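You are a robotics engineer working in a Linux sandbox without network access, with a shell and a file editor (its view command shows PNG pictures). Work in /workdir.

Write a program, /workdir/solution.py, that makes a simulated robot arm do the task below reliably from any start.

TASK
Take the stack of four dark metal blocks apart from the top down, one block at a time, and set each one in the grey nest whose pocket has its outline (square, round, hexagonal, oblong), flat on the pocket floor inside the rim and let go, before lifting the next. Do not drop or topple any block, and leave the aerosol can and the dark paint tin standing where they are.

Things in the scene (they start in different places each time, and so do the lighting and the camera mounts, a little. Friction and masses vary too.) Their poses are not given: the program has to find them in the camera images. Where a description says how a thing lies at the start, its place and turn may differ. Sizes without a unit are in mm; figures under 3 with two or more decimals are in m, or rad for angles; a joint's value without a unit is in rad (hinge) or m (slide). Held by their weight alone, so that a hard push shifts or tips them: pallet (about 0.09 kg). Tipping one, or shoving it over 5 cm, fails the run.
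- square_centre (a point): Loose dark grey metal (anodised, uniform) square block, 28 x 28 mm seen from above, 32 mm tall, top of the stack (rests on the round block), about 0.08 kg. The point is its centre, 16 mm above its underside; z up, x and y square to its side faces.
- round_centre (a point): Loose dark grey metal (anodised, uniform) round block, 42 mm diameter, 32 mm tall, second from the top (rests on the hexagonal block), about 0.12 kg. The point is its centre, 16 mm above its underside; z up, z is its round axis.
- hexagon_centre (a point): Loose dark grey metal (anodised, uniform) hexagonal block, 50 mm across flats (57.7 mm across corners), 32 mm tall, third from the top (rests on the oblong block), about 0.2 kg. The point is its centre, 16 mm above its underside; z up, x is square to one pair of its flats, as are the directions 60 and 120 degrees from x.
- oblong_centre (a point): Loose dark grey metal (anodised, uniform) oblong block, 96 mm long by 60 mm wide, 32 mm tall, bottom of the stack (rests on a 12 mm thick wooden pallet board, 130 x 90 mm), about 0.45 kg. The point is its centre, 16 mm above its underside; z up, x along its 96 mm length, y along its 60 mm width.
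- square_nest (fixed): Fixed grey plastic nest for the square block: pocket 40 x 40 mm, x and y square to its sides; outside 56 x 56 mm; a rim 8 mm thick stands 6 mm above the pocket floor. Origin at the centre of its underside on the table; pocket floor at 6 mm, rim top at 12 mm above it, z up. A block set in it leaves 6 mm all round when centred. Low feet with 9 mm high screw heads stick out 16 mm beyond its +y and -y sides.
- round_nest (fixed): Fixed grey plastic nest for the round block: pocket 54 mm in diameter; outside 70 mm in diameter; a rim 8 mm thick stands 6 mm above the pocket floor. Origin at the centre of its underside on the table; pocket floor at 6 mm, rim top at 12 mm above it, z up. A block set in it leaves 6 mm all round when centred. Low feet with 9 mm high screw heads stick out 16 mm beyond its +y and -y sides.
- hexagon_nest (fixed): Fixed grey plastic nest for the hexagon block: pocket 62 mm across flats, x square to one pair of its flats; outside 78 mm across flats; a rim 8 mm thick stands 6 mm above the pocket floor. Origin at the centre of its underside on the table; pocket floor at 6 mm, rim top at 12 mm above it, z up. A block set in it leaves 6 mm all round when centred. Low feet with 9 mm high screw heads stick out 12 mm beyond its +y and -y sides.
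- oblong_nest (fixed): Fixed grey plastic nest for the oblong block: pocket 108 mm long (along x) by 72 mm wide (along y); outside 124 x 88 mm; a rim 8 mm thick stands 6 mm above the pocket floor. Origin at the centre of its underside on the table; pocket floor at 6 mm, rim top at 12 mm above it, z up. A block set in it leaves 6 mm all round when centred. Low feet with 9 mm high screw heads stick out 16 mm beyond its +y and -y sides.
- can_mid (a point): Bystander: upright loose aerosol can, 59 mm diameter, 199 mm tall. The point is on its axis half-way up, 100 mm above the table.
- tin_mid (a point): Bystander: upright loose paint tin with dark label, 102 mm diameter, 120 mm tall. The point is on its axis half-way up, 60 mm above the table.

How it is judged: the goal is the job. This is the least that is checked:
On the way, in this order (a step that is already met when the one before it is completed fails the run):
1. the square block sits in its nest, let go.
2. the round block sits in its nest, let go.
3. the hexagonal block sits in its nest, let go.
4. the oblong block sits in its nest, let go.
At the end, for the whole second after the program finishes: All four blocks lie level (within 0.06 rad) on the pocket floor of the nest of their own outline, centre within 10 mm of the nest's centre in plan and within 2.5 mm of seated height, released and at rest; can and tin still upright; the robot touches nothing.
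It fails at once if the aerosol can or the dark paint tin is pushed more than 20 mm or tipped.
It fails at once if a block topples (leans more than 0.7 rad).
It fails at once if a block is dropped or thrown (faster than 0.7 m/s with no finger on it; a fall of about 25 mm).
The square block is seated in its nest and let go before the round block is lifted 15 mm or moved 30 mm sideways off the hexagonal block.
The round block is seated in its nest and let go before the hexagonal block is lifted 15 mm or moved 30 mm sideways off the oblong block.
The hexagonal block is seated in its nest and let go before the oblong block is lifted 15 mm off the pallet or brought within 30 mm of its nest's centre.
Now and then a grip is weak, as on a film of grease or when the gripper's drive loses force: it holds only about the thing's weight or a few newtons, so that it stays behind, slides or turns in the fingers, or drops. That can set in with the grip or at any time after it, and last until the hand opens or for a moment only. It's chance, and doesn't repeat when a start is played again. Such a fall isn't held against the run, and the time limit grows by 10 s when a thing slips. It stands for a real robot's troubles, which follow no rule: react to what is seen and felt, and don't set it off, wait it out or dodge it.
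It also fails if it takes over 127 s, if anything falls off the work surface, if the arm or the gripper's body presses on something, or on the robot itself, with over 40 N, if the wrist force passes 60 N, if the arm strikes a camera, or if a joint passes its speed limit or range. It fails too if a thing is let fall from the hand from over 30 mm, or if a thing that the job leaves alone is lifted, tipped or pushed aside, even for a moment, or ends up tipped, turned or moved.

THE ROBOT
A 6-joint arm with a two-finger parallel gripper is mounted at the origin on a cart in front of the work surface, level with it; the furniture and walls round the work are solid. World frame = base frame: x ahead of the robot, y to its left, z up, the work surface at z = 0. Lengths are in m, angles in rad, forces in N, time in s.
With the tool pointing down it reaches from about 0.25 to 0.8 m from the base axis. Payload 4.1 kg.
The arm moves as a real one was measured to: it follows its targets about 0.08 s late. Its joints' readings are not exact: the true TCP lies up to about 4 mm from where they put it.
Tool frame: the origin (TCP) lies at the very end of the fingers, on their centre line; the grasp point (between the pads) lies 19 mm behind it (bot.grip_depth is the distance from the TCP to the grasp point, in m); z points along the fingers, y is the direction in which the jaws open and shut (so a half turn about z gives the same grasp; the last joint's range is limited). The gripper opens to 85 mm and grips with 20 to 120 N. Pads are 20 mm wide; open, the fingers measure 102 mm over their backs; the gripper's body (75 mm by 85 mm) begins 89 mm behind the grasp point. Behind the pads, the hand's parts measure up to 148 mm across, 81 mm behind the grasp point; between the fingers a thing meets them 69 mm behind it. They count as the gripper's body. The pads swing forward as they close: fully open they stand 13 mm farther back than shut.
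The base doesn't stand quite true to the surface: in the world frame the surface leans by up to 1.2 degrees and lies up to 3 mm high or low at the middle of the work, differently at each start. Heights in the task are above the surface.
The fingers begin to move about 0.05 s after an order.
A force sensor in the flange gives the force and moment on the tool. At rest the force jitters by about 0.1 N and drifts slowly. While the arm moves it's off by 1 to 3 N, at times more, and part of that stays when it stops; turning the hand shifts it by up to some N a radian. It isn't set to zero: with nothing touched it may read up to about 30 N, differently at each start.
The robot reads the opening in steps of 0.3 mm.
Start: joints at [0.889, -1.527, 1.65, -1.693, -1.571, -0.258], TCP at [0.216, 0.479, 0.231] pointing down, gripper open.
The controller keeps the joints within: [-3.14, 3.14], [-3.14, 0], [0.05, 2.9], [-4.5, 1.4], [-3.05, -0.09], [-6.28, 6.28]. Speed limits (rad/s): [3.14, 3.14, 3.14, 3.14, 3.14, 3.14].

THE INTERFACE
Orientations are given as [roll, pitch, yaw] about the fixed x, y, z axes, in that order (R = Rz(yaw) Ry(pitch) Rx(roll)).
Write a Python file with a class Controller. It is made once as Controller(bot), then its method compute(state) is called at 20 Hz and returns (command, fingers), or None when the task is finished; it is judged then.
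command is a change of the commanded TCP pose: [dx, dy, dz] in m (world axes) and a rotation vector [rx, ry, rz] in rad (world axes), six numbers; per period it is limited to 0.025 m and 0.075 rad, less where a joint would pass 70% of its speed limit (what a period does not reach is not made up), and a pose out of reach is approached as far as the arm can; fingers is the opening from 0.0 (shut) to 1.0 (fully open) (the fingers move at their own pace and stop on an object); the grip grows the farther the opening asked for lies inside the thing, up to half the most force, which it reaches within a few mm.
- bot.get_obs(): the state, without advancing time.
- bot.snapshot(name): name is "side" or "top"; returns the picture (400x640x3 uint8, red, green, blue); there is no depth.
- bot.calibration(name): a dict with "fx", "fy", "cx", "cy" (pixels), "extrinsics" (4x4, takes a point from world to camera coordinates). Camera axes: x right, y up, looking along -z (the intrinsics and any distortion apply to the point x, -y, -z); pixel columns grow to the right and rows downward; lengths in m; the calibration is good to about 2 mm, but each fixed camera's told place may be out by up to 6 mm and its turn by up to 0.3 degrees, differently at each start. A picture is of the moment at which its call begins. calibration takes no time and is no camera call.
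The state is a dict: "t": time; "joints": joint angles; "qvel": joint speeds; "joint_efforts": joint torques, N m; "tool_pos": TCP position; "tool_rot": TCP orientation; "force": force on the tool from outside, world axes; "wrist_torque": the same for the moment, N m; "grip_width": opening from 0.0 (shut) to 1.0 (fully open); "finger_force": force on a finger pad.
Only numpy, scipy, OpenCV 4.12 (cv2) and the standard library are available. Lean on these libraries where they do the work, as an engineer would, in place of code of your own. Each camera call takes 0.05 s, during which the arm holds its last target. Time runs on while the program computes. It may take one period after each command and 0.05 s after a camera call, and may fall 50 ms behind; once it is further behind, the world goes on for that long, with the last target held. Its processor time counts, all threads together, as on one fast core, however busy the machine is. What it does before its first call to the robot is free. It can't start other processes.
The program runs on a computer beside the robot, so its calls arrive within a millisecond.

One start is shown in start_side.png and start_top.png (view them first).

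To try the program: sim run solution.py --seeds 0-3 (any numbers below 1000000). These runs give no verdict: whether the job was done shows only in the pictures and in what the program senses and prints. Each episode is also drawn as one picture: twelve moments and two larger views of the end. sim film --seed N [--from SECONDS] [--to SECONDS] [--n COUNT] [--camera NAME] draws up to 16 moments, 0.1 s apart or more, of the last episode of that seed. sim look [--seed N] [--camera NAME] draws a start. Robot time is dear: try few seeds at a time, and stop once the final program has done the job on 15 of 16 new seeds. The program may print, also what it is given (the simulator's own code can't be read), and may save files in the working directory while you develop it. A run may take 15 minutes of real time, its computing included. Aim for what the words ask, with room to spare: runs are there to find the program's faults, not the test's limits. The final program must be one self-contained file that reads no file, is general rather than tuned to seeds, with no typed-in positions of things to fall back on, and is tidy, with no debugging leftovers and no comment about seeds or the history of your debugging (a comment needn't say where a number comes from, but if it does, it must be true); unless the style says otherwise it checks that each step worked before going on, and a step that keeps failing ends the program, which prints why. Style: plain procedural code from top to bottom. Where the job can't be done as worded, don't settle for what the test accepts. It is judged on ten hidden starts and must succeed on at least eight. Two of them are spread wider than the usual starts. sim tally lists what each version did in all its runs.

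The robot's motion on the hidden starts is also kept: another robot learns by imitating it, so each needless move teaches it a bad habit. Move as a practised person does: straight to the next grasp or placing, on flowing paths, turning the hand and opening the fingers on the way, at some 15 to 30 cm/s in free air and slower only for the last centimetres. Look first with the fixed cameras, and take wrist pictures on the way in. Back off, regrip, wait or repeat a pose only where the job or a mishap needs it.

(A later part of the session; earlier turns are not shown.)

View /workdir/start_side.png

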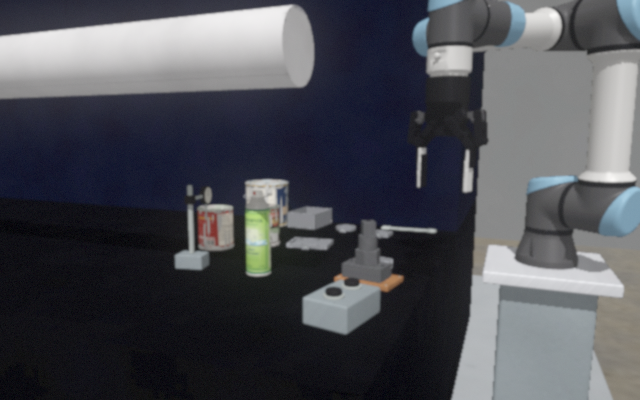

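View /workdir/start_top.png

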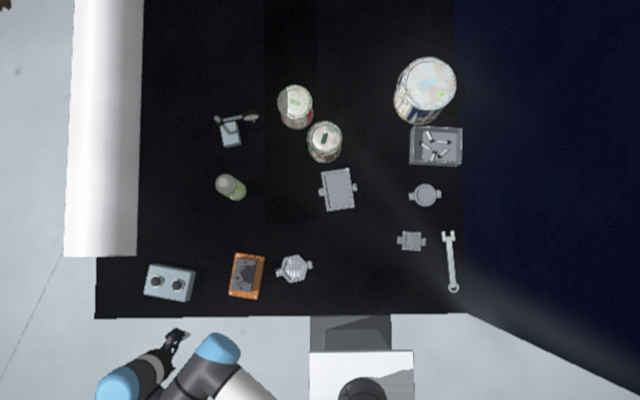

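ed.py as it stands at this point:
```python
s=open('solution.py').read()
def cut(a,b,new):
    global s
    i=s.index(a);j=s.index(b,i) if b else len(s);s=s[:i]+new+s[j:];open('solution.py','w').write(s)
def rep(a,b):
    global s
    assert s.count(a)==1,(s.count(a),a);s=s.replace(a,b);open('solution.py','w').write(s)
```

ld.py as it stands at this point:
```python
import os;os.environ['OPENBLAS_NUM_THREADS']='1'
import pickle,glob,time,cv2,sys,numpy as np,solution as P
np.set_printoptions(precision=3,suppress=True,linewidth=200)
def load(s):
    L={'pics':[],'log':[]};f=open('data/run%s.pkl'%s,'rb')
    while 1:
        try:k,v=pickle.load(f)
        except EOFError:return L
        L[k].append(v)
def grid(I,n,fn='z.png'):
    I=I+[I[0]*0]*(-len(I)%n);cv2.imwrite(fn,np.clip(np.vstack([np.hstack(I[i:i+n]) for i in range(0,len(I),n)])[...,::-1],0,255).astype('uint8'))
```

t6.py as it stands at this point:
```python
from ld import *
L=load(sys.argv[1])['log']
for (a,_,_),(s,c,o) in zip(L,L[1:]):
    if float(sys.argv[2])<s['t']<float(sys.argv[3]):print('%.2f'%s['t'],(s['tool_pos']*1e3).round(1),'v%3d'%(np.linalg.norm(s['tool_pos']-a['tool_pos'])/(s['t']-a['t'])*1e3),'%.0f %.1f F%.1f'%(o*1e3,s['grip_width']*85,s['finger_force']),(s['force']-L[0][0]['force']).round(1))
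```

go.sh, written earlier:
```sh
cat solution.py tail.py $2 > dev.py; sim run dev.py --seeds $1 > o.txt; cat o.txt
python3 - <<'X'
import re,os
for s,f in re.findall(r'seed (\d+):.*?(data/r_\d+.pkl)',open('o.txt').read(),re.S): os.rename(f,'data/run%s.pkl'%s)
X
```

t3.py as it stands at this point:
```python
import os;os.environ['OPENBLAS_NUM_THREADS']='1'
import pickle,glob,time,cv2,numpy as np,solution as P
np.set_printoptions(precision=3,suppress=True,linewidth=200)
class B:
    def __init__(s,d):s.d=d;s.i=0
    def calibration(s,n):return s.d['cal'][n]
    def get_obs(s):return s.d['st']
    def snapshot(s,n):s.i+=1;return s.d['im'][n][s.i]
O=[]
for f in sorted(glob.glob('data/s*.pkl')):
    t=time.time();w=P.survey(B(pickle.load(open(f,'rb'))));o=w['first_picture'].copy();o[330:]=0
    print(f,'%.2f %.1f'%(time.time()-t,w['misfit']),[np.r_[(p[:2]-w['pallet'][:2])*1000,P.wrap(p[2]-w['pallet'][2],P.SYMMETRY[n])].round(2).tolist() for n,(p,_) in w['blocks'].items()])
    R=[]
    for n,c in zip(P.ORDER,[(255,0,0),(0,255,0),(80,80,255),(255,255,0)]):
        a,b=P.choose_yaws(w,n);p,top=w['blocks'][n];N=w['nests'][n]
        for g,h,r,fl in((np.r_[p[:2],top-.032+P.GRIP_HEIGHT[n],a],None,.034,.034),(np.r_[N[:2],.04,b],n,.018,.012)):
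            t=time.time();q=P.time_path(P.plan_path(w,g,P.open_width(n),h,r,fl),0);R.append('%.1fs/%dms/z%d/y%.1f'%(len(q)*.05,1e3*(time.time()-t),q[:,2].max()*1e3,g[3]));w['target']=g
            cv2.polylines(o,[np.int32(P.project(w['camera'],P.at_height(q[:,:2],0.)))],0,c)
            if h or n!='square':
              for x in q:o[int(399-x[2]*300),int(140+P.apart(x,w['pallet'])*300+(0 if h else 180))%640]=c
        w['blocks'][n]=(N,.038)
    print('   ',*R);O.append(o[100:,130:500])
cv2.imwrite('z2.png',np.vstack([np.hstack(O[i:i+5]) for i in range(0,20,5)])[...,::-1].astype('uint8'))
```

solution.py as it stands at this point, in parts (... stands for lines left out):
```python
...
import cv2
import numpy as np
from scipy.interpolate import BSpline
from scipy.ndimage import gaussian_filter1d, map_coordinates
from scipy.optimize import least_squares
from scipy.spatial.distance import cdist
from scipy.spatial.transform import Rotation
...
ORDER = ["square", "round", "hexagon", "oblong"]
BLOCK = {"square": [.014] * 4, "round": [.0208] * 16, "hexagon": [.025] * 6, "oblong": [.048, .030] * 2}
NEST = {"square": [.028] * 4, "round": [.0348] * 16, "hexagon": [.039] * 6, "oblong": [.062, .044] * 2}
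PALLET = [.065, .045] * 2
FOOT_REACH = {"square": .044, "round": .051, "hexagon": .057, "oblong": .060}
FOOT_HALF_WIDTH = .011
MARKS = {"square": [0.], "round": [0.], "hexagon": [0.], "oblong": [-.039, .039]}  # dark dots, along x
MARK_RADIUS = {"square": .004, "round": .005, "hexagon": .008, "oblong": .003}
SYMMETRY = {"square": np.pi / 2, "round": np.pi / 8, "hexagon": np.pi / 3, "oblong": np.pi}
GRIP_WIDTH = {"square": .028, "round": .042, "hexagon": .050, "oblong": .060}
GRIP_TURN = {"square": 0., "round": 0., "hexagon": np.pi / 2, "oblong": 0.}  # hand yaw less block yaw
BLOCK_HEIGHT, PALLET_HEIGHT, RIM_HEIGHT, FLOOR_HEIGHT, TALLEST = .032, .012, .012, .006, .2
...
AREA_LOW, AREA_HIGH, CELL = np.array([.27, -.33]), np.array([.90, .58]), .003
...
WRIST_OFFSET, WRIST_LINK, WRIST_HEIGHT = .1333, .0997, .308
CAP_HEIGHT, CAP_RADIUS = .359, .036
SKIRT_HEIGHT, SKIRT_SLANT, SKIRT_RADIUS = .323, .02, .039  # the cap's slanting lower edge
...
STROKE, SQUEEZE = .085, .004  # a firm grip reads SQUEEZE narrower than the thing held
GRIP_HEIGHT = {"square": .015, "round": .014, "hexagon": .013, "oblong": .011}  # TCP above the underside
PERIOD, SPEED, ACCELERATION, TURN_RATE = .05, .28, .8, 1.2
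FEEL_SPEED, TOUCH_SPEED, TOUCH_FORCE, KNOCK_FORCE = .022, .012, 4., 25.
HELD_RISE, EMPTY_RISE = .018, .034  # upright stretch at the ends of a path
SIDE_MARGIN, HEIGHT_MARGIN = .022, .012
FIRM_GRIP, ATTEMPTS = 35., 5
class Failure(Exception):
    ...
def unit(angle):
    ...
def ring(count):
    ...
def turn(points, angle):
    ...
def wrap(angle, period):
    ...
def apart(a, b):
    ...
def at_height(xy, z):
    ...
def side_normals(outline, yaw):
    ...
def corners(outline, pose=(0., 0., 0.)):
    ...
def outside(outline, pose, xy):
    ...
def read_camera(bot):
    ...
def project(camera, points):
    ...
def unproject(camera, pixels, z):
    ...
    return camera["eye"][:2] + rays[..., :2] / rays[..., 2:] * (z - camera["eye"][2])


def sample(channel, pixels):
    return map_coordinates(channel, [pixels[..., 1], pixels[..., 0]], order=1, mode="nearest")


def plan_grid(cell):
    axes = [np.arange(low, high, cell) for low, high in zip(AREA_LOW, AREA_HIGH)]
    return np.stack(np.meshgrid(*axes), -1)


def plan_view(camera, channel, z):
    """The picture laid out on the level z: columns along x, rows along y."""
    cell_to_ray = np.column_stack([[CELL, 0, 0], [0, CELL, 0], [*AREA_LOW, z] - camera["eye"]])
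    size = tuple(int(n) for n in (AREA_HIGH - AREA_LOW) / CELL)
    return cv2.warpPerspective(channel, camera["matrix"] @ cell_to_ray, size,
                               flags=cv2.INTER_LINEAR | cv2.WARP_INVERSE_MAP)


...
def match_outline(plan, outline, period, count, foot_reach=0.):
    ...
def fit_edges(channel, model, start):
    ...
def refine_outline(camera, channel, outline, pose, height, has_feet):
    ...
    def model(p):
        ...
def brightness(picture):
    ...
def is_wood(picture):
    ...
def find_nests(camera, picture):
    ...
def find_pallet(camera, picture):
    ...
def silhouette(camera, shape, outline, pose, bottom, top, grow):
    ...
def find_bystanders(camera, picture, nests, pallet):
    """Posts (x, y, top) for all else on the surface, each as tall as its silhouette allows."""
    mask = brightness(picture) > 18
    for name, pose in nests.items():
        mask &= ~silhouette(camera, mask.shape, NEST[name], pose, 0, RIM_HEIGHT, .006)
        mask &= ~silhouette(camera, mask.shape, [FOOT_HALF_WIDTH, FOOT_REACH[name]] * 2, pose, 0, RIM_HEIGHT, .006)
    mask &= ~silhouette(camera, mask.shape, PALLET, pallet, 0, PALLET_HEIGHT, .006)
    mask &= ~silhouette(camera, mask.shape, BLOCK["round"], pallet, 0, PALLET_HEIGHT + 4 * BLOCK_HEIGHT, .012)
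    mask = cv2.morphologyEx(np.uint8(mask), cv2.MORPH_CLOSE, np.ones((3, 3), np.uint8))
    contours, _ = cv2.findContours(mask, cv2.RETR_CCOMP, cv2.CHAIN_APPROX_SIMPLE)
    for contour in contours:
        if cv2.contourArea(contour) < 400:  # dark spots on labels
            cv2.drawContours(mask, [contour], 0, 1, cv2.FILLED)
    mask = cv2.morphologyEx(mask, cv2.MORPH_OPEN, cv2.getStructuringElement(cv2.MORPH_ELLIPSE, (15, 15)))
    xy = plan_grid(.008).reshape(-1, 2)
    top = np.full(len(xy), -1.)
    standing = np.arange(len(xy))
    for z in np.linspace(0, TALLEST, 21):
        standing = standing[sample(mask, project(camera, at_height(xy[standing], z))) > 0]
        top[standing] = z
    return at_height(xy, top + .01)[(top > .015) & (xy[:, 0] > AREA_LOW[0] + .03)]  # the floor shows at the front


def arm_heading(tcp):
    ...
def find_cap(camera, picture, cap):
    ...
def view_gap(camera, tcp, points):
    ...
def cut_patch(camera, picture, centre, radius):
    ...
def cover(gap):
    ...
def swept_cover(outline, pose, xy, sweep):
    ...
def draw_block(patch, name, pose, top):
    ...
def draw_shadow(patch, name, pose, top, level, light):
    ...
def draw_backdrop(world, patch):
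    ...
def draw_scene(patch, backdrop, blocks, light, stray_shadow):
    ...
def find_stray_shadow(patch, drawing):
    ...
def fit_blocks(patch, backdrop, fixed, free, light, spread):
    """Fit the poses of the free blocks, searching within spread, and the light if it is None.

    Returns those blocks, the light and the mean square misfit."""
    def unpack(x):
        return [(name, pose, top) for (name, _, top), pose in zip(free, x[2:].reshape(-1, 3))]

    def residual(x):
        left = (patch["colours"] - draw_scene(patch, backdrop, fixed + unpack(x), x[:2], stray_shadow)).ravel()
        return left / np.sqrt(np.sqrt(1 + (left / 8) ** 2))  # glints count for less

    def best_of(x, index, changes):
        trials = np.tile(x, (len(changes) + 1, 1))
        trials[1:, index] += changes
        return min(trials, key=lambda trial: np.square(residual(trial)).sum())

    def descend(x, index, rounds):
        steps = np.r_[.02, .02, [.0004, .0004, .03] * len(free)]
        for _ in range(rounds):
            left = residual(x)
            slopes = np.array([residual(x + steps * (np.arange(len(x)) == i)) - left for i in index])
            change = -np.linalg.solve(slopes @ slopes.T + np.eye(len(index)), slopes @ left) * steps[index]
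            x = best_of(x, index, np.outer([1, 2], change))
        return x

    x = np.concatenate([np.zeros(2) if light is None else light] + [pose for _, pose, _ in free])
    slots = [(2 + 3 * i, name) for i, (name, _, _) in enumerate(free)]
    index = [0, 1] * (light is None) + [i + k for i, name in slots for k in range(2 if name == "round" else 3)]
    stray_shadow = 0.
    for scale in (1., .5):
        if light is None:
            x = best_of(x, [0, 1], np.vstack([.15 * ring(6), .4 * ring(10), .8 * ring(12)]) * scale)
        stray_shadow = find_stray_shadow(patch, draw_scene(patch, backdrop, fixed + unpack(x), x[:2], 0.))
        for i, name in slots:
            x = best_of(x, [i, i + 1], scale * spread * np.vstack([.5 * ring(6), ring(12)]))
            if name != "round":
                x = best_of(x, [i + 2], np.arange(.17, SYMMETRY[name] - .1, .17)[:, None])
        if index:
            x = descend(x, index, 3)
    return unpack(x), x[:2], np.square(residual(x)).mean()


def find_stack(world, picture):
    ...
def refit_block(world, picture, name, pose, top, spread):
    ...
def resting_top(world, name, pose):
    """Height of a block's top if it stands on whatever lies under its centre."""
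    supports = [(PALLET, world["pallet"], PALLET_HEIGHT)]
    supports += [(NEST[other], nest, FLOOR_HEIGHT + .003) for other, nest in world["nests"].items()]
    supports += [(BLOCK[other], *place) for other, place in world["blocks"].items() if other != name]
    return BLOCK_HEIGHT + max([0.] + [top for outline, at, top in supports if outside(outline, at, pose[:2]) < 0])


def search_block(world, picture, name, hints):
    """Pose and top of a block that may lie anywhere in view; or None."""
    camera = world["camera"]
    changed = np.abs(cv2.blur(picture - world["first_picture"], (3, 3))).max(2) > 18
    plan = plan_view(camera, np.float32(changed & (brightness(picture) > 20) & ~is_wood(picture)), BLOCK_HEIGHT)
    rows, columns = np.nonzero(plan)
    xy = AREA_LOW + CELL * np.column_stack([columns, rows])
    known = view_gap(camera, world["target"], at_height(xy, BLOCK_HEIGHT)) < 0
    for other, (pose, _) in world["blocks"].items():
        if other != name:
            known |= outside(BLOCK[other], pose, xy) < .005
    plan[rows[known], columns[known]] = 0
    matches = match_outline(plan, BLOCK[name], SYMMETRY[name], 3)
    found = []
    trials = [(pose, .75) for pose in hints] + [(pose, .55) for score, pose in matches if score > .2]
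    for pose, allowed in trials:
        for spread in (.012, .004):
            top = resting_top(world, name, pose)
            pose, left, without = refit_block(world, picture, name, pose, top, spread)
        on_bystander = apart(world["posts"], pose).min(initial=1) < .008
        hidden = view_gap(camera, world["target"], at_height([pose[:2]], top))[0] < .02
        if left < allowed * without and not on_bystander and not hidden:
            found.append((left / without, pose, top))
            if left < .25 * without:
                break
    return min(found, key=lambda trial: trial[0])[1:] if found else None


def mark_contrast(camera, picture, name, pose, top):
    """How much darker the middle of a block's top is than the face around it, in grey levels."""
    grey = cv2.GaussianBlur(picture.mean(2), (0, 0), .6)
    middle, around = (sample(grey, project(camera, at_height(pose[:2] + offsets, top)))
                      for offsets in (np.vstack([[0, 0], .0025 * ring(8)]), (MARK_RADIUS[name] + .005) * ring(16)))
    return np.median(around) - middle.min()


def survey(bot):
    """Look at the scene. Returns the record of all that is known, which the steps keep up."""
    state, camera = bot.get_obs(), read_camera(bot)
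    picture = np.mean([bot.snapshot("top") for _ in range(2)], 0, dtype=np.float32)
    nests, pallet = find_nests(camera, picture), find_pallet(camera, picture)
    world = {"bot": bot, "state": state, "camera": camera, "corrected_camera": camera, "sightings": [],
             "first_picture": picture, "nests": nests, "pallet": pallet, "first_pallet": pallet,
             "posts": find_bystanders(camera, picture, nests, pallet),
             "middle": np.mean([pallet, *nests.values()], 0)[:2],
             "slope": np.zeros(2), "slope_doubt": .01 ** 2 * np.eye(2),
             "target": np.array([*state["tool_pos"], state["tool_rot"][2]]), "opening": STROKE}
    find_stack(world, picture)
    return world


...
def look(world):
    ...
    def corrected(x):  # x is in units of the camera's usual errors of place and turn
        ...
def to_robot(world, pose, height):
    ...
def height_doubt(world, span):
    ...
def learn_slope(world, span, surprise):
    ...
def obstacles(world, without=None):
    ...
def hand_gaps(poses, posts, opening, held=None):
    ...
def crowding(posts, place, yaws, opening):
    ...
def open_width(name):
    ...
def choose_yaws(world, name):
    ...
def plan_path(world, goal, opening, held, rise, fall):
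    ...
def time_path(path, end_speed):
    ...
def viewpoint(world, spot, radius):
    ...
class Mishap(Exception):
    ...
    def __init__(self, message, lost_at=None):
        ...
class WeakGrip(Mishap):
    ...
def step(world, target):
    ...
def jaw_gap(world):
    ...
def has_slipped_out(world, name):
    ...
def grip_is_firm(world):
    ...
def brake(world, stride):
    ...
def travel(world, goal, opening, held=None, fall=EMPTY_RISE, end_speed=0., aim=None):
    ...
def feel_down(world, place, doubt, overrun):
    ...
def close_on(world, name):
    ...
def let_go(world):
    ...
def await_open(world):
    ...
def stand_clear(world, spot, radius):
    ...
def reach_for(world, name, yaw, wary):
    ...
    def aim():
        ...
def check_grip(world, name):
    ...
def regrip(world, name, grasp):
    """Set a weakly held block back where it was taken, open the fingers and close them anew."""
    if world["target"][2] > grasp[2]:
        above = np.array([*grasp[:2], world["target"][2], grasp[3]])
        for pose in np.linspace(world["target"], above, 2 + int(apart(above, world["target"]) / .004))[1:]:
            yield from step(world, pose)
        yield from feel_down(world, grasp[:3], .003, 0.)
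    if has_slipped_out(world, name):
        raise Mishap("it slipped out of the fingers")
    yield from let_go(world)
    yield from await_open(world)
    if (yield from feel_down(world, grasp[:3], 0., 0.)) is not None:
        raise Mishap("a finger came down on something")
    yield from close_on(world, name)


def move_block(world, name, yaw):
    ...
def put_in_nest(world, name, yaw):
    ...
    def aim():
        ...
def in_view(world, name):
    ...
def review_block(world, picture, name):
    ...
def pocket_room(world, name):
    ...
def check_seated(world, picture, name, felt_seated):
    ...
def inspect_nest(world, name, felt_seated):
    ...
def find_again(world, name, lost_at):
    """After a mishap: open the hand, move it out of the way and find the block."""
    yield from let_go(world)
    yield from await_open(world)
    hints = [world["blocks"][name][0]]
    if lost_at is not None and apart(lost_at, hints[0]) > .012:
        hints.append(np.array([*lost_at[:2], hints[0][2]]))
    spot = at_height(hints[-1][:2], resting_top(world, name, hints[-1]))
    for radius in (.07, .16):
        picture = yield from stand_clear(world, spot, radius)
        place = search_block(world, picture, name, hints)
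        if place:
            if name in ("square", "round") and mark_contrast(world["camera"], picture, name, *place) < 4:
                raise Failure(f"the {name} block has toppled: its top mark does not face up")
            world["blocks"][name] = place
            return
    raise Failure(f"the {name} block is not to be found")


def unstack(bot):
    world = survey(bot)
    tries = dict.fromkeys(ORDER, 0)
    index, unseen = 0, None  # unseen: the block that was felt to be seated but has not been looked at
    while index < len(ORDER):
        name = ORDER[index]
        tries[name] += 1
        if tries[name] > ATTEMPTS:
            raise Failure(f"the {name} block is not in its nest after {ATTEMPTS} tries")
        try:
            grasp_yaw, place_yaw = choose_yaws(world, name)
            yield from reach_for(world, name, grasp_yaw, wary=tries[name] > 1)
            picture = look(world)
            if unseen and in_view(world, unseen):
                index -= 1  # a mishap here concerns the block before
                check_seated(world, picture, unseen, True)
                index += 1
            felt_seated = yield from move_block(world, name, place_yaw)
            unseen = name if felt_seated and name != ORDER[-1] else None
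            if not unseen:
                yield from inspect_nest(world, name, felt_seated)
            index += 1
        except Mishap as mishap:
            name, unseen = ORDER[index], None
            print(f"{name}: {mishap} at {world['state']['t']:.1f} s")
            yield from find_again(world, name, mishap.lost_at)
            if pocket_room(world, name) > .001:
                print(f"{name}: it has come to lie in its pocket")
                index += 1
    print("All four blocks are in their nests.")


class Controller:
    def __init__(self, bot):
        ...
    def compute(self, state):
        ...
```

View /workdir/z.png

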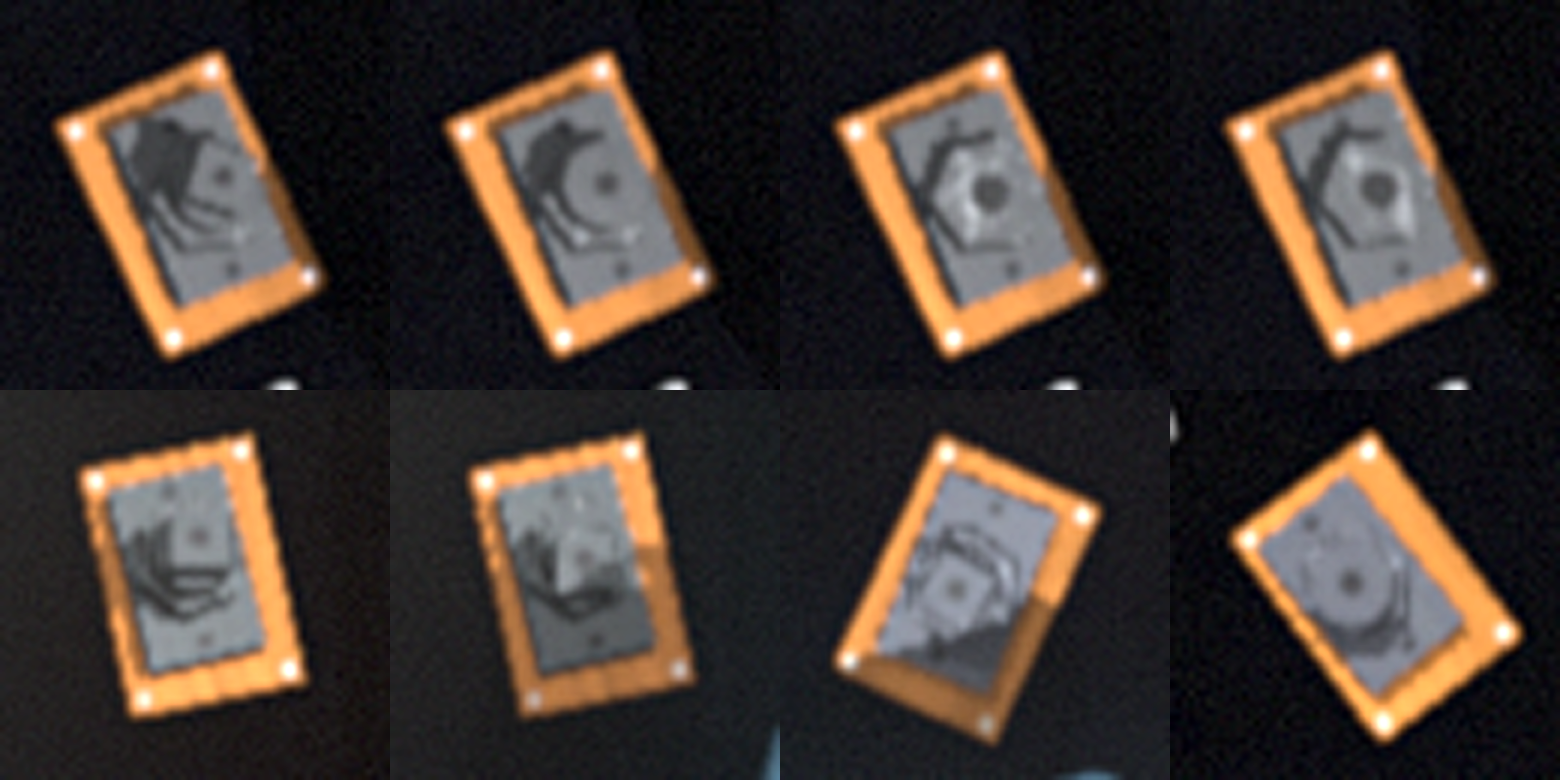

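```bash
cd /workdir; python3 - <<'E'
from ed import *
rep('''            x = best_of(x, [0, 1], np.vstack([.15 * ring(6), .4 * ring(10), .8 * ring(12)]) * scale)
''','''            x = best_of(x, [0, 1], np.vstack([.14 * ring(6), .3 * ring(12), .5 * ring(12), .75 * ring(12)]) - x[:2])
''')
rep('''    stray_shadow = 0.
    for scale in (1., .5):
''','''    for scale in (1., .5):
        stray_shadow = 0.
''')
rep('''        yield from feel_down(world, grasp[:3], .003, 0.)
    if has_slipped_out(world, name):
        raise Mishap("it slipped out of the fingers")
''','''        yield from feel_down(world, grasp[:3], .003, 0.)
        if has_slipped_out(world, name) or world["state"]["finger_force"] < .2:
            raise Mishap("it slipped out of the fingers")
''')
E
sed -i "s/'%.2f %.1f'%(time.time()-t,w\['misfit'\])/'%.2f'%(time.time()-t),w['light']/" t3.py; python3 t3.py | grep data;  bash go.sh 13-15 inj2.py | grep -v "find_cap\|learn_s"
```

```text
data/s000.pkl 1.35 [0.151 0.37 ] [[1.65, 1.06, -0.0], [3.33, 2.59, 0.06], [3.72, 1.52, -0.01], [5.13, 1.8, 0.44]]
data/s001.pkl 1.48 [-0.146  0.19 ] [[-1.02, 4.13, 0.03], [0.32, 3.01, 0.36], [1.75, 0.97, 0.03], [0.72, 1.15, 0.5]]
data/s002.pkl 1.39 [-0.051 -0.507] [[5.3, -0.27, 0.05], [5.38, -0.19, -0.21], [6.21, 1.54, 0.05], [5.5, 0.93, 0.47]]
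data/s003.pkl 1.24 [-0.074  0.024] [[-2.87, -0.68, 0.01], [-2.43, 1.05, 0.13], [-4.33, -0.42, 0.01], [-4.65, -2.02, 0.0]]
data/s004.pkl 1.52 [ 0.246 -0.006] [[-2.75, -0.95, 0.0], [-0.68, -1.06, -0.02], [-0.09, 2.27, -0.0], [0.77, -0.31, 0.13]]
data/s005.pkl 1.50 [0.108 0.164] [[4.73, -3.4, 0.04], [2.02, -3.27, -0.25], [2.21, -6.06, 0.03], [1.85, -6.47, 0.66]]
data/s006.pkl 1.45 [-0.183 -0.008] [[-3.13, -0.45, 0.01], [-5.11, 0.27, -0.05], [-3.86, -0.41, 0.0], [-2.82, -0.97, 0.46]]
data/s007.pkl 1.54 [-0.135 -0.135] [[4.17, -3.05, 0.02], [2.44, -2.07, 0.02], [2.74, -4.07, 0.01], [1.52, -5.12, 0.59]]
data/s008.pkl 1.49 [ 0.054 -0.12 ] [[-1.59, -4.41, -0.0], [-1.63, -3.57, 0.07], [-2.84, -5.44, -0.01], [-1.73, -4.94, -0.38]]
data/s009.pkl 1.59 [-0.28  -0.047] [[1.17, 7.34, 0.05], [2.38, 8.94, -0.17], [2.88, 10.27, 0.04], [4.98, 9.33, 0.72]]
data/s010.pkl 1.28 [-0.015 -0.035] [[-2.48, 3.98, -0.01], [-2.35, 3.87, 0.11], [-3.33, 2.57, -0.02], [-1.97, 0.12, 0.35]]
data/s011.pkl 1.50 [-0.322 -0.222] [[0.12, -2.11, -0.02], [0.77, -0.46, -0.03], [0.54, -2.44, -0.02], [-0.85, -0.4, 0.07]]
data/s012.pkl 1.15 [ 0.766 -0.457] [[-3.71, 5.73, 0.05], [-5.12, 5.33, 0.14], [-2.59, 3.61, 0.03], [-6.32, 2.06, 0.35]]
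data/s013.pkl 1.58 [-0.27  -0.052] [[5.59, -0.98, 0.05], [4.43, 0.06, -0.21], [3.69, 1.58, 0.05], [3.66, -1.37, -0.08]]
data/s014.pkl 1.55 [0.251 0.167] [[1.5, -0.29, -0.03], [-0.5, 1.01, -0.32], [0.81, 1.42, -0.03], [0.95, 3.86, -0.75]]
data/s015.pkl 1.53 [-0.014  0.241] [[-0.88, 4.28, 0.04], [-1.09, 3.44, 0.21], [-2.12, 2.96, 0.03], [-4.52, 2.14, -0.21]]
data/s016.pkl 1.45 [-0.15   0.126] [[-2.63, -2.5, -0.0], [-2.2, -1.47, 0.14], [-1.92, -0.38, -0.01], [-2.65, -1.5, 0.14]]
data/s017.pkl 1.56 [-0.16   0.002] [[1.0, -1.3, 0.04], [0.39, -3.19, 0.28], [-0.48, -2.12, 0.03], [-0.07, -2.61, -0.09]]
data/s018.pkl 1.42 [0.494 0.683] [[5.0, -2.39, 0.01], [5.4, -1.9, 0.24], [4.02, -1.27, 0.0], [4.7, -0.25, -0.2]]
data/s019.pkl 1.45 [0.075 0.121] [[-0.43, 3.11, 0.01], [0.72, 2.53, 0.01], [-0.88, 1.3, -0.0], [-0.66, -0.05, 0.64]]
seed 13: ran (37.82 s, 1.02 s of it while the program computed)
  peaks (forces smoothed over 0.04 s; joint_speed as a share of its limit): {'wrist_N': 37.55, 'joint_speed': 0.31}
  printed:
      [0.00] survey 1384ms [-0.2699 -0.0559]
    data/r_1799212341962847486.pkl
    INJ {'square': array([0.008, 0.   , 2.   ]), 'round': array([0.016, 0.   , 2.   ]), 'hexagon': array([0.008, 0.   , 5.   ]), 'oblong': array([ 0.002, -0.001,  2.   ])}
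    square: the grip went weak at 3.4 s
    INJ weak square 4.9417
    square: the grip went weak at 5.0 s
      [11.39] refit_block 72ms square [0.598  0.1788 0.3773] 0.038 [ 1.5 -0.6] 0.01 33.9 142.4
    square: seen 1.6 mm from its nest's centre, 4.7 mm clear of the rim
    INJ weak round 12.0417
    round: the grip went weak at 12.1 s
      [18.54] refit_block 68ms round [ 0.442   0.3568 -0.1859] 0.038 [ 0.3 -0.5] 0.0 26.2 156.0
    round: seen 0.5 mm from its nest's centre, 5.5 mm clear of the rim
    INJ weak hexagon 19.0917
    hexagon: the grip went weak at 19.2 s
    hexagon: it slipped out of the fingers at 19.5 s
      [20.89] refit_block 136ms hexagon [0.4427 0.1754 0.4017] 0.076 [2.5 0.7] 0.0 55.6 63.5
      [20.89] refit_block 108ms hexagon [0.4452 0.1761 0.4026] 0.076 [-0.8  0.2] -0.01 76.7 89.5
      [21.98] refit_block 140ms hexagon [0.4427 0.1754 0.4017] 0.076 [1.  1.2] -0.03 47.4 60.0
      [21.98] refit_block 108ms hexagon [0.4437 0.1766 0.3728] 0.076 [0.1 0.1] -0.01 61.4 84.9
      [28.48] refit_block 207ms oblong [ 0.4439  0.1741 -0.3989] 0.044 [0. 0.] 0.0 12.0 31.9
      [30.93] refit_block 120ms hexagon [ 0.484  -0.1744 -0.0872] 0.038 [0.  0.5] -0.01 48.1 190.3
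    hexagon: seen 0.5 mm from its nest's centre, 5.4 mm clear of the rim
    INJ weak oblong 31.2333
    oblong: the grip went weak at 31.3 s
      [36.33] refit_block 264ms oblong [ 0.6871 -0.0633 -0.0249] 0.038 [-1.8 -1.8] 0.01 33.2 97.6
    oblong: seen 2.5 mm from its nest's centre, 3.8 mm clear of the rim
    All four blocks are in their nests.
seed 14: ran (8.04 s, 1.19 s of it while the program computed)
  peaks (forces smoothed over 0.04 s; joint_speed as a share of its limit): {'wrist_N': 7.63, 'joint_speed': 0.21}
  printed:
      [0.00] survey 1816ms [0.2516 0.1667]
    data/r_1799212342160722365.pkl
    INJ {'square': array([-0.01  ,  0.0005, 60.    ]), 'round': array([-0.01 , -0.001,  5.   ]), 'hexagon': array([ 0.002 ,  0.0005, 60.    ]), 'oblong': array([0.008, 0.   , 5.   ])}
    INJ weak square 4.5667
    square: the grip went weak at 4.7 s
    square: it slipped out of the fingers at 4.9 s
      [6.37] refit_block 179ms square [ 0.5754 -0.0829  1.2244] 0.14 [-0.2 -1.8] 0.03 15.8 41.2
      [6.37] refit_block 187ms square [ 0.5751 -0.0847  1.2561] 0.14 [-0.3  0.4] -0.01 16.1 47.6
      [6.37] refit_block 95ms square [ 0.378   0.564  -0.3366] 0.032 [14.5 11.6] 0.1 216.9 264.2
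      [6.37] refit_block 110ms square [ 0.3925  0.5756 -0.2407] 0.032 [-13.2   7.7] -0.7 54.7 236.2
    Stopped: the square block has toppled: its top mark does not face up.
seed 15: ran (39.04 s, 1.29 s of it while the program computed)
  peaks (forces smoothed over 0.04 s; joint_speed as a share of its limit): {'wrist_N': 14.75, 'joint_speed': 0.46}
  printed:
      [0.00] survey 1705ms [-0.0136  0.2409]
    data/r_1799212342081582745.pkl
    INJ {'square': array([ 0.002,  0.   , 60.   ]), 'round': array([0.008, 0.   , 2.   ]), 'hexagon': array([ 0.002, -0.001, 60.   ]), 'oblong': array([0.016 , 0.0005, 2.    ])}
    INJ weak square 4.6167
    square: the grip went weak at 4.7 s
      [9.62] refit_block 109ms round [0.6952 0.0124 0.2274] 0.108 [0.3 0.4] 0.0 13.7 43.4
    INJ weak round 12.5667
    round: the grip went weak at 12.7 s
      [17.52] refit_block 110ms hexagon [0.6962 0.0128 0.4106] 0.076 [-0.5  0.4] 0.0 29.6 62.0
      [19.87] refit_block 84ms round [0.4299 0.1941 0.5269] 0.038 [-1.9 -2.2] 0.0 31.0 213.1
    round: seen 2.9 mm from its nest's centre, 3.1 mm clear of the rim
    INJ weak hexagon 20.3667
    hexagon: the grip went weak at 20.5 s
      [24.37] refit_block 227ms oblong [0.6965 0.0137 0.2366] 0.044 [ 0.8 -0.6] -0.0 14.4 34.7
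      [26.62] refit_block 103ms hexagon [0.5562 0.1808 0.4704] 0.038 [-1.8 -2.5] 0.02 65.7 219.4
    hexagon: seen 3.1 mm from its nest's centre, 3.0 mm clear of the rim
    INJ weak oblong 27.325
    oblong: it slipped out of the fingers at 27.8 s
      [29.12] refit_block 320ms oblong [0.6973 0.0131 0.2332] 0.044 [-17.7  13.9] 0.02 16.8 51.4
      [29.12] refit_block 244ms oblong [0.6796 0.027  0.2541] 0.044 [-0.2  0.5] -0.01 13.3 59.7
      [37.57] refit_block 252ms oblong [ 0.3437  0.3468 -0.2079] 0.038 [-1.  -1.8] 0.01 34.0 112.8
    oblong: seen 2.1 mm from its nest's centre, 3.3 mm clear of the rim
    All four blocks are in their nests.
seed 13 drawn, picture: /workdir/pics/film_40_13.png
seed 14 drawn, picture: /workdir/pics/film_40_14.png
seed 15 drawn, picture: /workdir/pics/film_40_15.png
3 run
```

```bash
cd /workdir; python3 - <<'E'
from ed import *
import ed
i=ed.s.index("def mark_contrast");j=ed.s.index("def survey(");mc=ed.s[i:j]
cut("def search_block","def survey(",mc+'''def search_block(world, picture, name, hints):
    """Look for a block at the hinted poses and round the last of them.

    Returns (pose, top, whether it stands upright), or None."""
    camera = world["camera"]
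    changed = np.abs(cv2.blur(picture - world["first_picture"], (3, 3))).max(2) > 18
    mask = changed & (brightness(picture) > 20) & ~is_wood(picture) & ~world["bystander_mask"]
    plan = plan_view(camera, np.float32(mask), BLOCK_HEIGHT)
    rows, columns = np.nonzero(plan)
    xy = AREA_LOW + CELL * np.column_stack([columns, rows])
    ruled_out = (apart(xy, hints[-1]) > .25) | (view_gap(camera, world["target"], at_height(xy, BLOCK_HEIGHT)) < 0)
    for other, (pose, _) in world["blocks"].items():
        if other != name:
            ruled_out |= outside(BLOCK[other], pose, xy) < .005
    plan[rows[ruled_out], columns[ruled_out]] = 0
    matches = [pose for score, pose in match_outline(plan, BLOCK[name], SYMMETRY[name], 3) if score > .2]
    found = []
    for number, pose in enumerate(hints + matches):
        for spread in (.012, .004):
            top = resting_top(world, name, pose)
            pose, left, without = refit_block(world, picture, name, pose, top, spread)
        marked = name != "oblong" and mark_contrast(camera, picture, name, pose, top) > 4
        allowed = .9 if marked and number == 0 else .6  # grey on grey, a block on the stack explains little
        hidden = view_gap(camera, world["target"], at_height([pose[:2]], top))[0] < .02
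        if left < allowed * without and not hidden:
            upright = marked or name == "oblong"
            found.append((left / without + .3 * (not upright), pose, top, upright))
            if found[-1][0] < .3:
                break
    return min(found, key=lambda trial: trial[0])[1:] if found else None


''')
cut("        place = search_block","def unstack",'''        found = search_block(world, picture, name, hints)
        if found and found[2]:
            world["blocks"][name] = found[:2]
            return
    raise Failure(f"the {name} block " + ("has toppled: its mark does not face up" if found else "is not to be found"))


''')
rep('''    """Posts (x, y, top) for all else on the surface, each as tall as its silhouette allows."""
''','''    """Mask of all else of any bulk on the surface."""
''')
cut("    mask = cv2.morphologyEx(mask, cv2.MORPH_OPEN, cv2.getS","    top = np.full",'''    return cv2.morphologyEx(mask, cv2.MORPH_OPEN, cv2.getStructuringElement(cv2.MORPH_ELLIPSE, (15, 15))) > 0


def raise_posts(camera, mask):
    """Posts (x, y, top) that stand for the things in a mask, each as tall as the mask allows."""
    axes = [np.arange(low, high, .008) for low, high in zip(AREA_LOW, AREA_HIGH)]
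    xy = np.stack(np.meshgrid(*axes), -1).reshape(-1, 2)
''')
rep("sample(mask, project","sample(np.uint8(mask), project")
cut("def plan_grid","def plan_view","")
rep('''"posts": find_bystanders(camera, picture, nests, pallet),''','''"bystander_mask": bystanders, "posts": raise_posts(camera, bystanders),''')
rep('''    world = {"bot"''','''    bystanders = find_bystanders(camera, picture, nests, pallet)
    world = {"bot"''')
E
python3 - <<'E'
from ld import *
L=load(13)['log'];f=np.array([np.linalg.norm(s['force']-L[0][0]['force']) for s,_,_ in L]);t=L[f.argmax()][0]['t'];os.system('python3 t6.py 13 %f %f'%(t-.5,t+.3))
E
sed -n '/^# -* moving/,$p' solution.py
```

```text
19.04 [441.3 172.1  61.6] v 42 36 46.3 F61.8 [ 3.5  2.7 -3.5]
19.09 [441.3 172.1  65.5] v 77 36 46.3 F61.8 [ 3.4  3.2 -2.7]
19.14 [441.4 172.   70.5] v 99 36 46.3 F61.8 [ 3.6  3.9 -2.2]
19.19 [441.6 171.5  75.4] v 99 36 49.7 F2.1 [ 3.3  4.4 -1.6]
19.24 [442.  170.6  79.2] v 78 36 49.9 F0.3 [3.5 1.8 0.8]
19.29 [442.1 171.4  80.7] v 33 36 49.9 F0.0 [4.  3.2 1.2]
19.34 [441.9 172.   80.3] v 13 36 49.9 F0.0 [3.4 3.8 0.1]
19.39 [441.8 172.1  79.3] v 22 36 49.9 F0.0 [ 3.4  3.6 -0.3]
19.44 [441.7 172.2  78.2] v 22 36 44.0 F0.0 [3.6 3.  0.5]
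19.49 [442.7 171.7  78. ] v 21 36 37.3 F21.3 [-1.2 -0.8 45.5]
19.54 [443.4 172.   78.4] v 17 52 36.2 F18.1 [-2.3 -1.1 36.4]
19.59 [443.1 172.2  78.7] v 10 52 36.0 F4.5 [5.9 3.8 8.6]
19.64 [442.2 172.1  78.4] v 18 52 41.9 F0.0 [ 3.4  3.5 -0.2]
19.69 [441.8 172.2  78.1] v 11 52 49.4 F0.0 [3.6 2.9 0.1]
19.74 [441.6 172.2  78. ] v  3 52 52.0 F0.0 [ 3.1  3.5 -0.4]
# ---------------------------------------------------------------- moving

class Mishap(Exception):
    """A step that went wrong in a way that a fresh look and a new try may put right."""

    def __init__(self, message, lost_at=None):
        super().__init__(message)
        self.lost_at = lost_at  # where the block left the hand, if it had been carried


class WeakGrip(Mishap):
    """The grip is weak while the block is still at or just over the place it is taken from."""


def step(world, target):
    """Command one period's move to target (x, y, z, yaw)."""
    change = target - world["target"]
    world["target"] = np.array(target)
    world["state"] = yield [*change[:3], 0., 0., change[3]], float(np.clip(world["opening"] / STROKE, 0, 1))


def jaw_gap(world):
    return world["state"]["grip_width"] * STROKE


def has_slipped_out(world, name):
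    return jaw_gap(world) < GRIP_WIDTH[name] - SQUEEZE - .004


def grip_is_firm(world):
    return world["state"]["finger_force"] > FIRM_GRIP


def brake(world, stride):
    """Come to a stop without sinking any further."""
    stride = np.maximum(stride, [-np.inf, -np.inf, 0, -np.inf])
    for share in (.75, .5, .25, 0):
        yield from step(world, world["target"] + share * stride)


def travel(world, goal, opening, held=None, fall=EMPTY_RISE, end_speed=0., aim=None):
    """Go to goal in one arch, setting the opening on the way.

    With aim, a picture is taken on the way down and the path is eased over to the place aim() gives."""
    start, posts = world["target"], obstacles(world)
    headroom = start[2] - posts[apart(posts, start) < .05, 2].max(initial=0)
    rise = HELD_RISE if held else np.clip(EMPTY_RISE - headroom, 0, EMPTY_RISE)
    path = plan_path(world, goal, max(opening, world["opening"]), held, rise, fall)
    poses = time_path(path, end_speed)
    forces = []
    for i in range(len(poses)):
        if aim and np.linalg.norm((poses[i] - goal)[:3]) < EMPTY_RISE:
            look(world)
            poses[i:, :3] += np.outer(np.sin(np.linspace(0, np.pi / 2, len(poses) - i + 1)[1:]), aim() - goal[:3])
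            aim = None
        if np.linalg.norm((poses[i] - start)[:3]) > EMPTY_RISE or i > len(poses) / 2:
            world["opening"] = opening
        stride = poses[i] - world["target"]
        yield from step(world, poses[i])
        forces.append(world["state"]["force"])
        if i > 8 and np.linalg.norm(forces[-1] - np.median(forces[-8:], 0)) > KNOCK_FORCE:
            for pose in poses[i - 2:i - 9:-1]:
                yield from step(world, pose)
            if held:
                raise Failure(f"the hand met something while carrying the {held} block")
            raise Mishap("the hand met something on its way")
        if held and has_slipped_out(world, held):
            yield from brake(world, stride)
            raise Mishap("it slipped out of the fingers", poses[i])
        if held and not grip_is_firm(world) and apart(poses[i], start) < min(.015, apart(poses[i], goal)):
            raise WeakGrip("the grip went weak")


def feel_down(world, place, doubt, overrun):
    """Sink towards place, slowest within doubt of it, until the hand is borne up or is overrun below it.

    Returns the height of the touch, or None."""
    forces = [world["state"]["force"][2]]
    while world["target"][2] > place[2] - overrun:
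        speed = TOUCH_SPEED if world["target"][2] < place[2] + doubt else FEEL_SPEED
        sideways = np.clip(.5 * (place - world["target"][:3])[:2], -.0015, .0015)
        yield from step(world, world["target"] + [*sideways, -speed * PERIOD, 0])
        free = np.median(forces[-12:])
        if world["state"]["force"][2] > free + TOUCH_FORCE:
            height = world["state"]["tool_pos"][2]
            yield from step(world, np.array([*world["target"][:2], height - .0002, world["target"][3]]))
            if world["state"]["force"][2] > free + .6 * TOUCH_FORCE:
                return height
        forces.append(world["state"]["force"][2])
    return None


def close_on(world, name):
    world["opening"] = GRIP_WIDTH[name] - .014
    yield from step(world, world["target"])


def let_go(world):
    world["opening"] = min(jaw_gap(world) + .016, STROKE)
    yield from step(world, world["target"])


def await_open(world):
    for _ in range(20):
        if jaw_gap(world) > world["opening"] - .009:
            return
        yield from step(world, world["target"])
    raise Failure("the fingers do not open")


def stand_clear(world, spot, radius):
    """Move the empty hand until spot is in view, and take a picture."""
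    if view_gap(world["camera"], world["target"], spot[None])[0] < radius:
        yield from travel(world, viewpoint(world, spot, radius), world["opening"], fall=0.)
    return look(world)


# ---------------------------------------------------------------- the steps of the job

def reach_for(world, name, yaw, wary):
    """Bring the open fingers round a block and start to close them."""
    pose, top = world["blocks"][name]

    def aim():
        return to_robot(world, pose, top) + [0, 0, top - BLOCK_HEIGHT + GRIP_HEIGHT[name]]

    if wary:
        yield from travel(world, np.r_[aim() + [0, 0, .03], yaw], open_width(name), fall=.015, end_speed=FEEL_SPEED)
        touch = yield from feel_down(world, aim(), 0., 0.)
        if touch is not None:
            yield from step(world, world["target"] + [0, 0, .007, 0])  # room for the pads to swing forward
            if touch > aim()[2] + .008:
                raise Mishap("a finger came down on something")
    else:
        yield from travel(world, np.r_[aim(), yaw], open_width(name), aim=None if world["sightings"] else aim)
    yield from close_on(world, name)


def check_grip(world, name):
    """Wait for the fingers to stop, and check that they hold the block by its flats."""
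    for _ in range(12):
        before = jaw_gap(world)
        yield from step(world, world["target"])
        if has_slipped_out(world, name):
            raise Mishap("the fingers closed on nothing")
        if grip_is_firm(world) and before - jaw_gap(world) < .0005:
            break
    else:
        raise WeakGrip("the grip is weak")
    if jaw_gap(world) > GRIP_WIDTH[name] + .0015:
        raise Mishap("it sits askew in the fingers")


def regrip(world, name, grasp):
    """Set a weakly held block back where it was taken, open the fingers and close them anew."""
    if world["target"][2] > grasp[2]:
        above = np.array([*grasp[:2], world["target"][2], grasp[3]])
        for pose in np.linspace(world["target"], above, 2 + int(apart(above, world["target"]) / .004))[1:]:
            yield from step(world, pose)
        yield from feel_down(world, grasp[:3], .003, 0.)
        if has_slipped_out(world, name) or world["state"]["finger_force"] < .2:
            raise Mishap("it slipped out of the fingers")
    yield from let_go(world)
    yield from await_open(world)
    if (yield from feel_down(world, grasp[:3], 0., 0.)) is not None:
        raise Mishap("a finger came down on something")
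    yield from close_on(world, name)


def move_block(world, name, yaw):
    """Take the block between the closing fingers to its nest. Returns whether it felt seated."""
    grasp = world["target"]
    for regrips_left in (3, 2, 1, 0):
        try:
            yield from check_grip(world, name)
            return (yield from put_in_nest(world, name, yaw))
        except WeakGrip as mishap:
            if not regrips_left:
                raise
            print(f"{name}: {mishap} at {world['state']['t']:.1f} s")
            yield from regrip(world, name, grasp)


def put_in_nest(world, name, yaw):
    """Carry the held block to its nest, set it down and let go. Returns whether it felt seated."""
    top = world["blocks"][name][1]
    taken_at = np.array(world["state"]["tool_pos"])

    def aim():
        place = to_robot(world, world["nests"][name], RIM_HEIGHT)
        rise = world["slope"] @ (place - taken_at)[:2]
        return at_height(place[:2], taken_at[2] - (top - BLOCK_HEIGHT) + FLOOR_HEIGHT + rise)

    span = (aim() - taken_at)[:2]
    doubt = min(2 * height_doubt(world, span), .008)
    above = np.r_[aim() + [0, 0, .014 + doubt], yaw]
    yield from travel(world, above, world["opening"], held=name, fall=.012, end_speed=FEEL_SPEED)
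    picture = look(world)
    place = aim()
    touch = yield from feel_down(world, place, doubt, .016)
    if has_slipped_out(world, name):
        raise Mishap("it slipped out of the fingers", place)
    if touch is None:
        raise Mishap("the pocket floor was not felt", place)
    yield from let_go(world)
    world["blocks"][name] = (world["nests"][name], FLOOR_HEIGHT + BLOCK_HEIGHT)
    learn_slope(world, span, touch - place[2])
    if name != ORDER[-1]:
        review_block(world, picture, ORDER[ORDER.index(name) + 1])
    yield from await_open(world)
    return abs(touch - place[2]) < max(.0035, doubt)


def in_view(world, name):
    pose, top = world["blocks"][name]
    rim = at_height(corners(BLOCK[name], pose), top)
    return view_gap(world["camera"], world["target"], rim).min() > .008


def review_block(world, picture, name):
    """Fit a block of the stack again, now that its top is bare."""
    pose, top = world["blocks"][name]
    if in_view(world, name):
        pose, left, without = refit_block(world, picture, name, pose, top, .004)
        if left < .6 * without:
            world["blocks"][name] = (pose, top)


def pocket_room(world, name):
    """The least gap between a block and the rim of its pocket."""
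    pocket = np.subtract(NEST[name], .008)
    return -outside(pocket, world["nests"][name], corners(BLOCK[name], world["blocks"][name][0])).max()


def check_seated(world, picture, name, felt_seated):
    """Check that a block lies inside the rim. If it felt seated, only a clear picture counts against it."""
    pose, top = world["blocks"][name]
    pose, left, without = refit_block(world, picture, name, pose, top, .006)
    if left > .6 * without:
        if not felt_seated:
            raise Mishap("it was neither felt nor seen to be seated")
        print(f"{name}: felt to be seated, but not clearly seen")
        return
    world["blocks"][name] = (pose, top)
    room = pocket_room(world, name)
    print(f"{name}: seen {1000 * apart(pose, world['nests'][name]):.1f} mm from its nest's centre, "
          f"{1000 * room:.1f} mm clear of the rim")
    if room < (-.0015 if felt_seated else .0005):
        raise Mishap("it is not inside the rim")


def inspect_nest(world, name, felt_seated):
    """Move the arm out of the way and check that the block lies inside the rim."""
    pose, top = world["blocks"][name]
    radius = np.linalg.norm(corners(BLOCK[name])[0]) + .015
    picture = yield from stand_clear(world, at_height(pose[:2], top), radius)
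    check_seated(world, picture, name, felt_seated)


def find_again(world, name, lost_at):
    """After a mishap: open the hand, move it out of the way and find the block."""
    yield from let_go(world)
    yield from await_open(world)
    hints = [world["blocks"][name][0]]
    if lost_at is not None and apart(lost_at, hints[0]) > .012:
        hints.append(np.array([*lost_at[:2], hints[0][2]]))
    spot = at_height(hints[-1][:2], resting_top(world, name, hints[-1]))
    for radius in (.07, .16):
        picture = yield from stand_clear(world, spot, radius)
        found = search_block(world, picture, name, hints)
        if found and found[2]:
            world["blocks"][name] = found[:2]
            return
    raise Failure(f"the {name} block " + ("has toppled: its mark does not face up" if found else "is not to be found"))


def unstack(bot):
    world = survey(bot)
    tries = dict.fromkeys(ORDER, 0)
    index, unseen = 0, None  # unseen: the block that was felt to be seated but has not been looked at
    while index < len(ORDER):
        name = ORDER[index]
        tries[name] += 1
        if tries[name] > ATTEMPTS:
            raise Failure(f"the {name} block is not in its nest after {ATTEMPTS} tries")
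        try:
            grasp_yaw, place_yaw = choose_yaws(world, name)
            yield from reach_for(world, name, grasp_yaw, wary=tries[name] > 1)
            picture = look(world)
            if unseen and in_view(world, unseen):
                index -= 1  # a mishap here concerns the block before
                check_seated(world, picture, unseen, True)
                index += 1
            felt_seated = yield from move_block(world, name, place_yaw)
            unseen = name if felt_seated and name != ORDER[-1] else None
            if not unseen:
                yield from inspect_nest(world, name, felt_seated)
            index += 1
        except Mishap as mishap:
            name, unseen = ORDER[index], None
            print(f"{name}: {mishap} at {world['state']['t']:.1f} s")
            yield from find_again(world, name, mishap.lost_at)
            if pocket_room(world, name) > .001:
                print(f"{name}: it has come to lie in its pocket")
                index += 1
    print("All four blocks are in their nests.")


class Controller:
    def __init__(self, bot):
        self.job = unstack(bot)
        self.started = False

    def compute(self, state):
        try:
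            command = self.job.send(state if self.started else None)
        except StopIteration:
            return None
        except Failure as failure:
            print(f"Stopped: {failure}.")
            return None
        self.started = True
        return command
```

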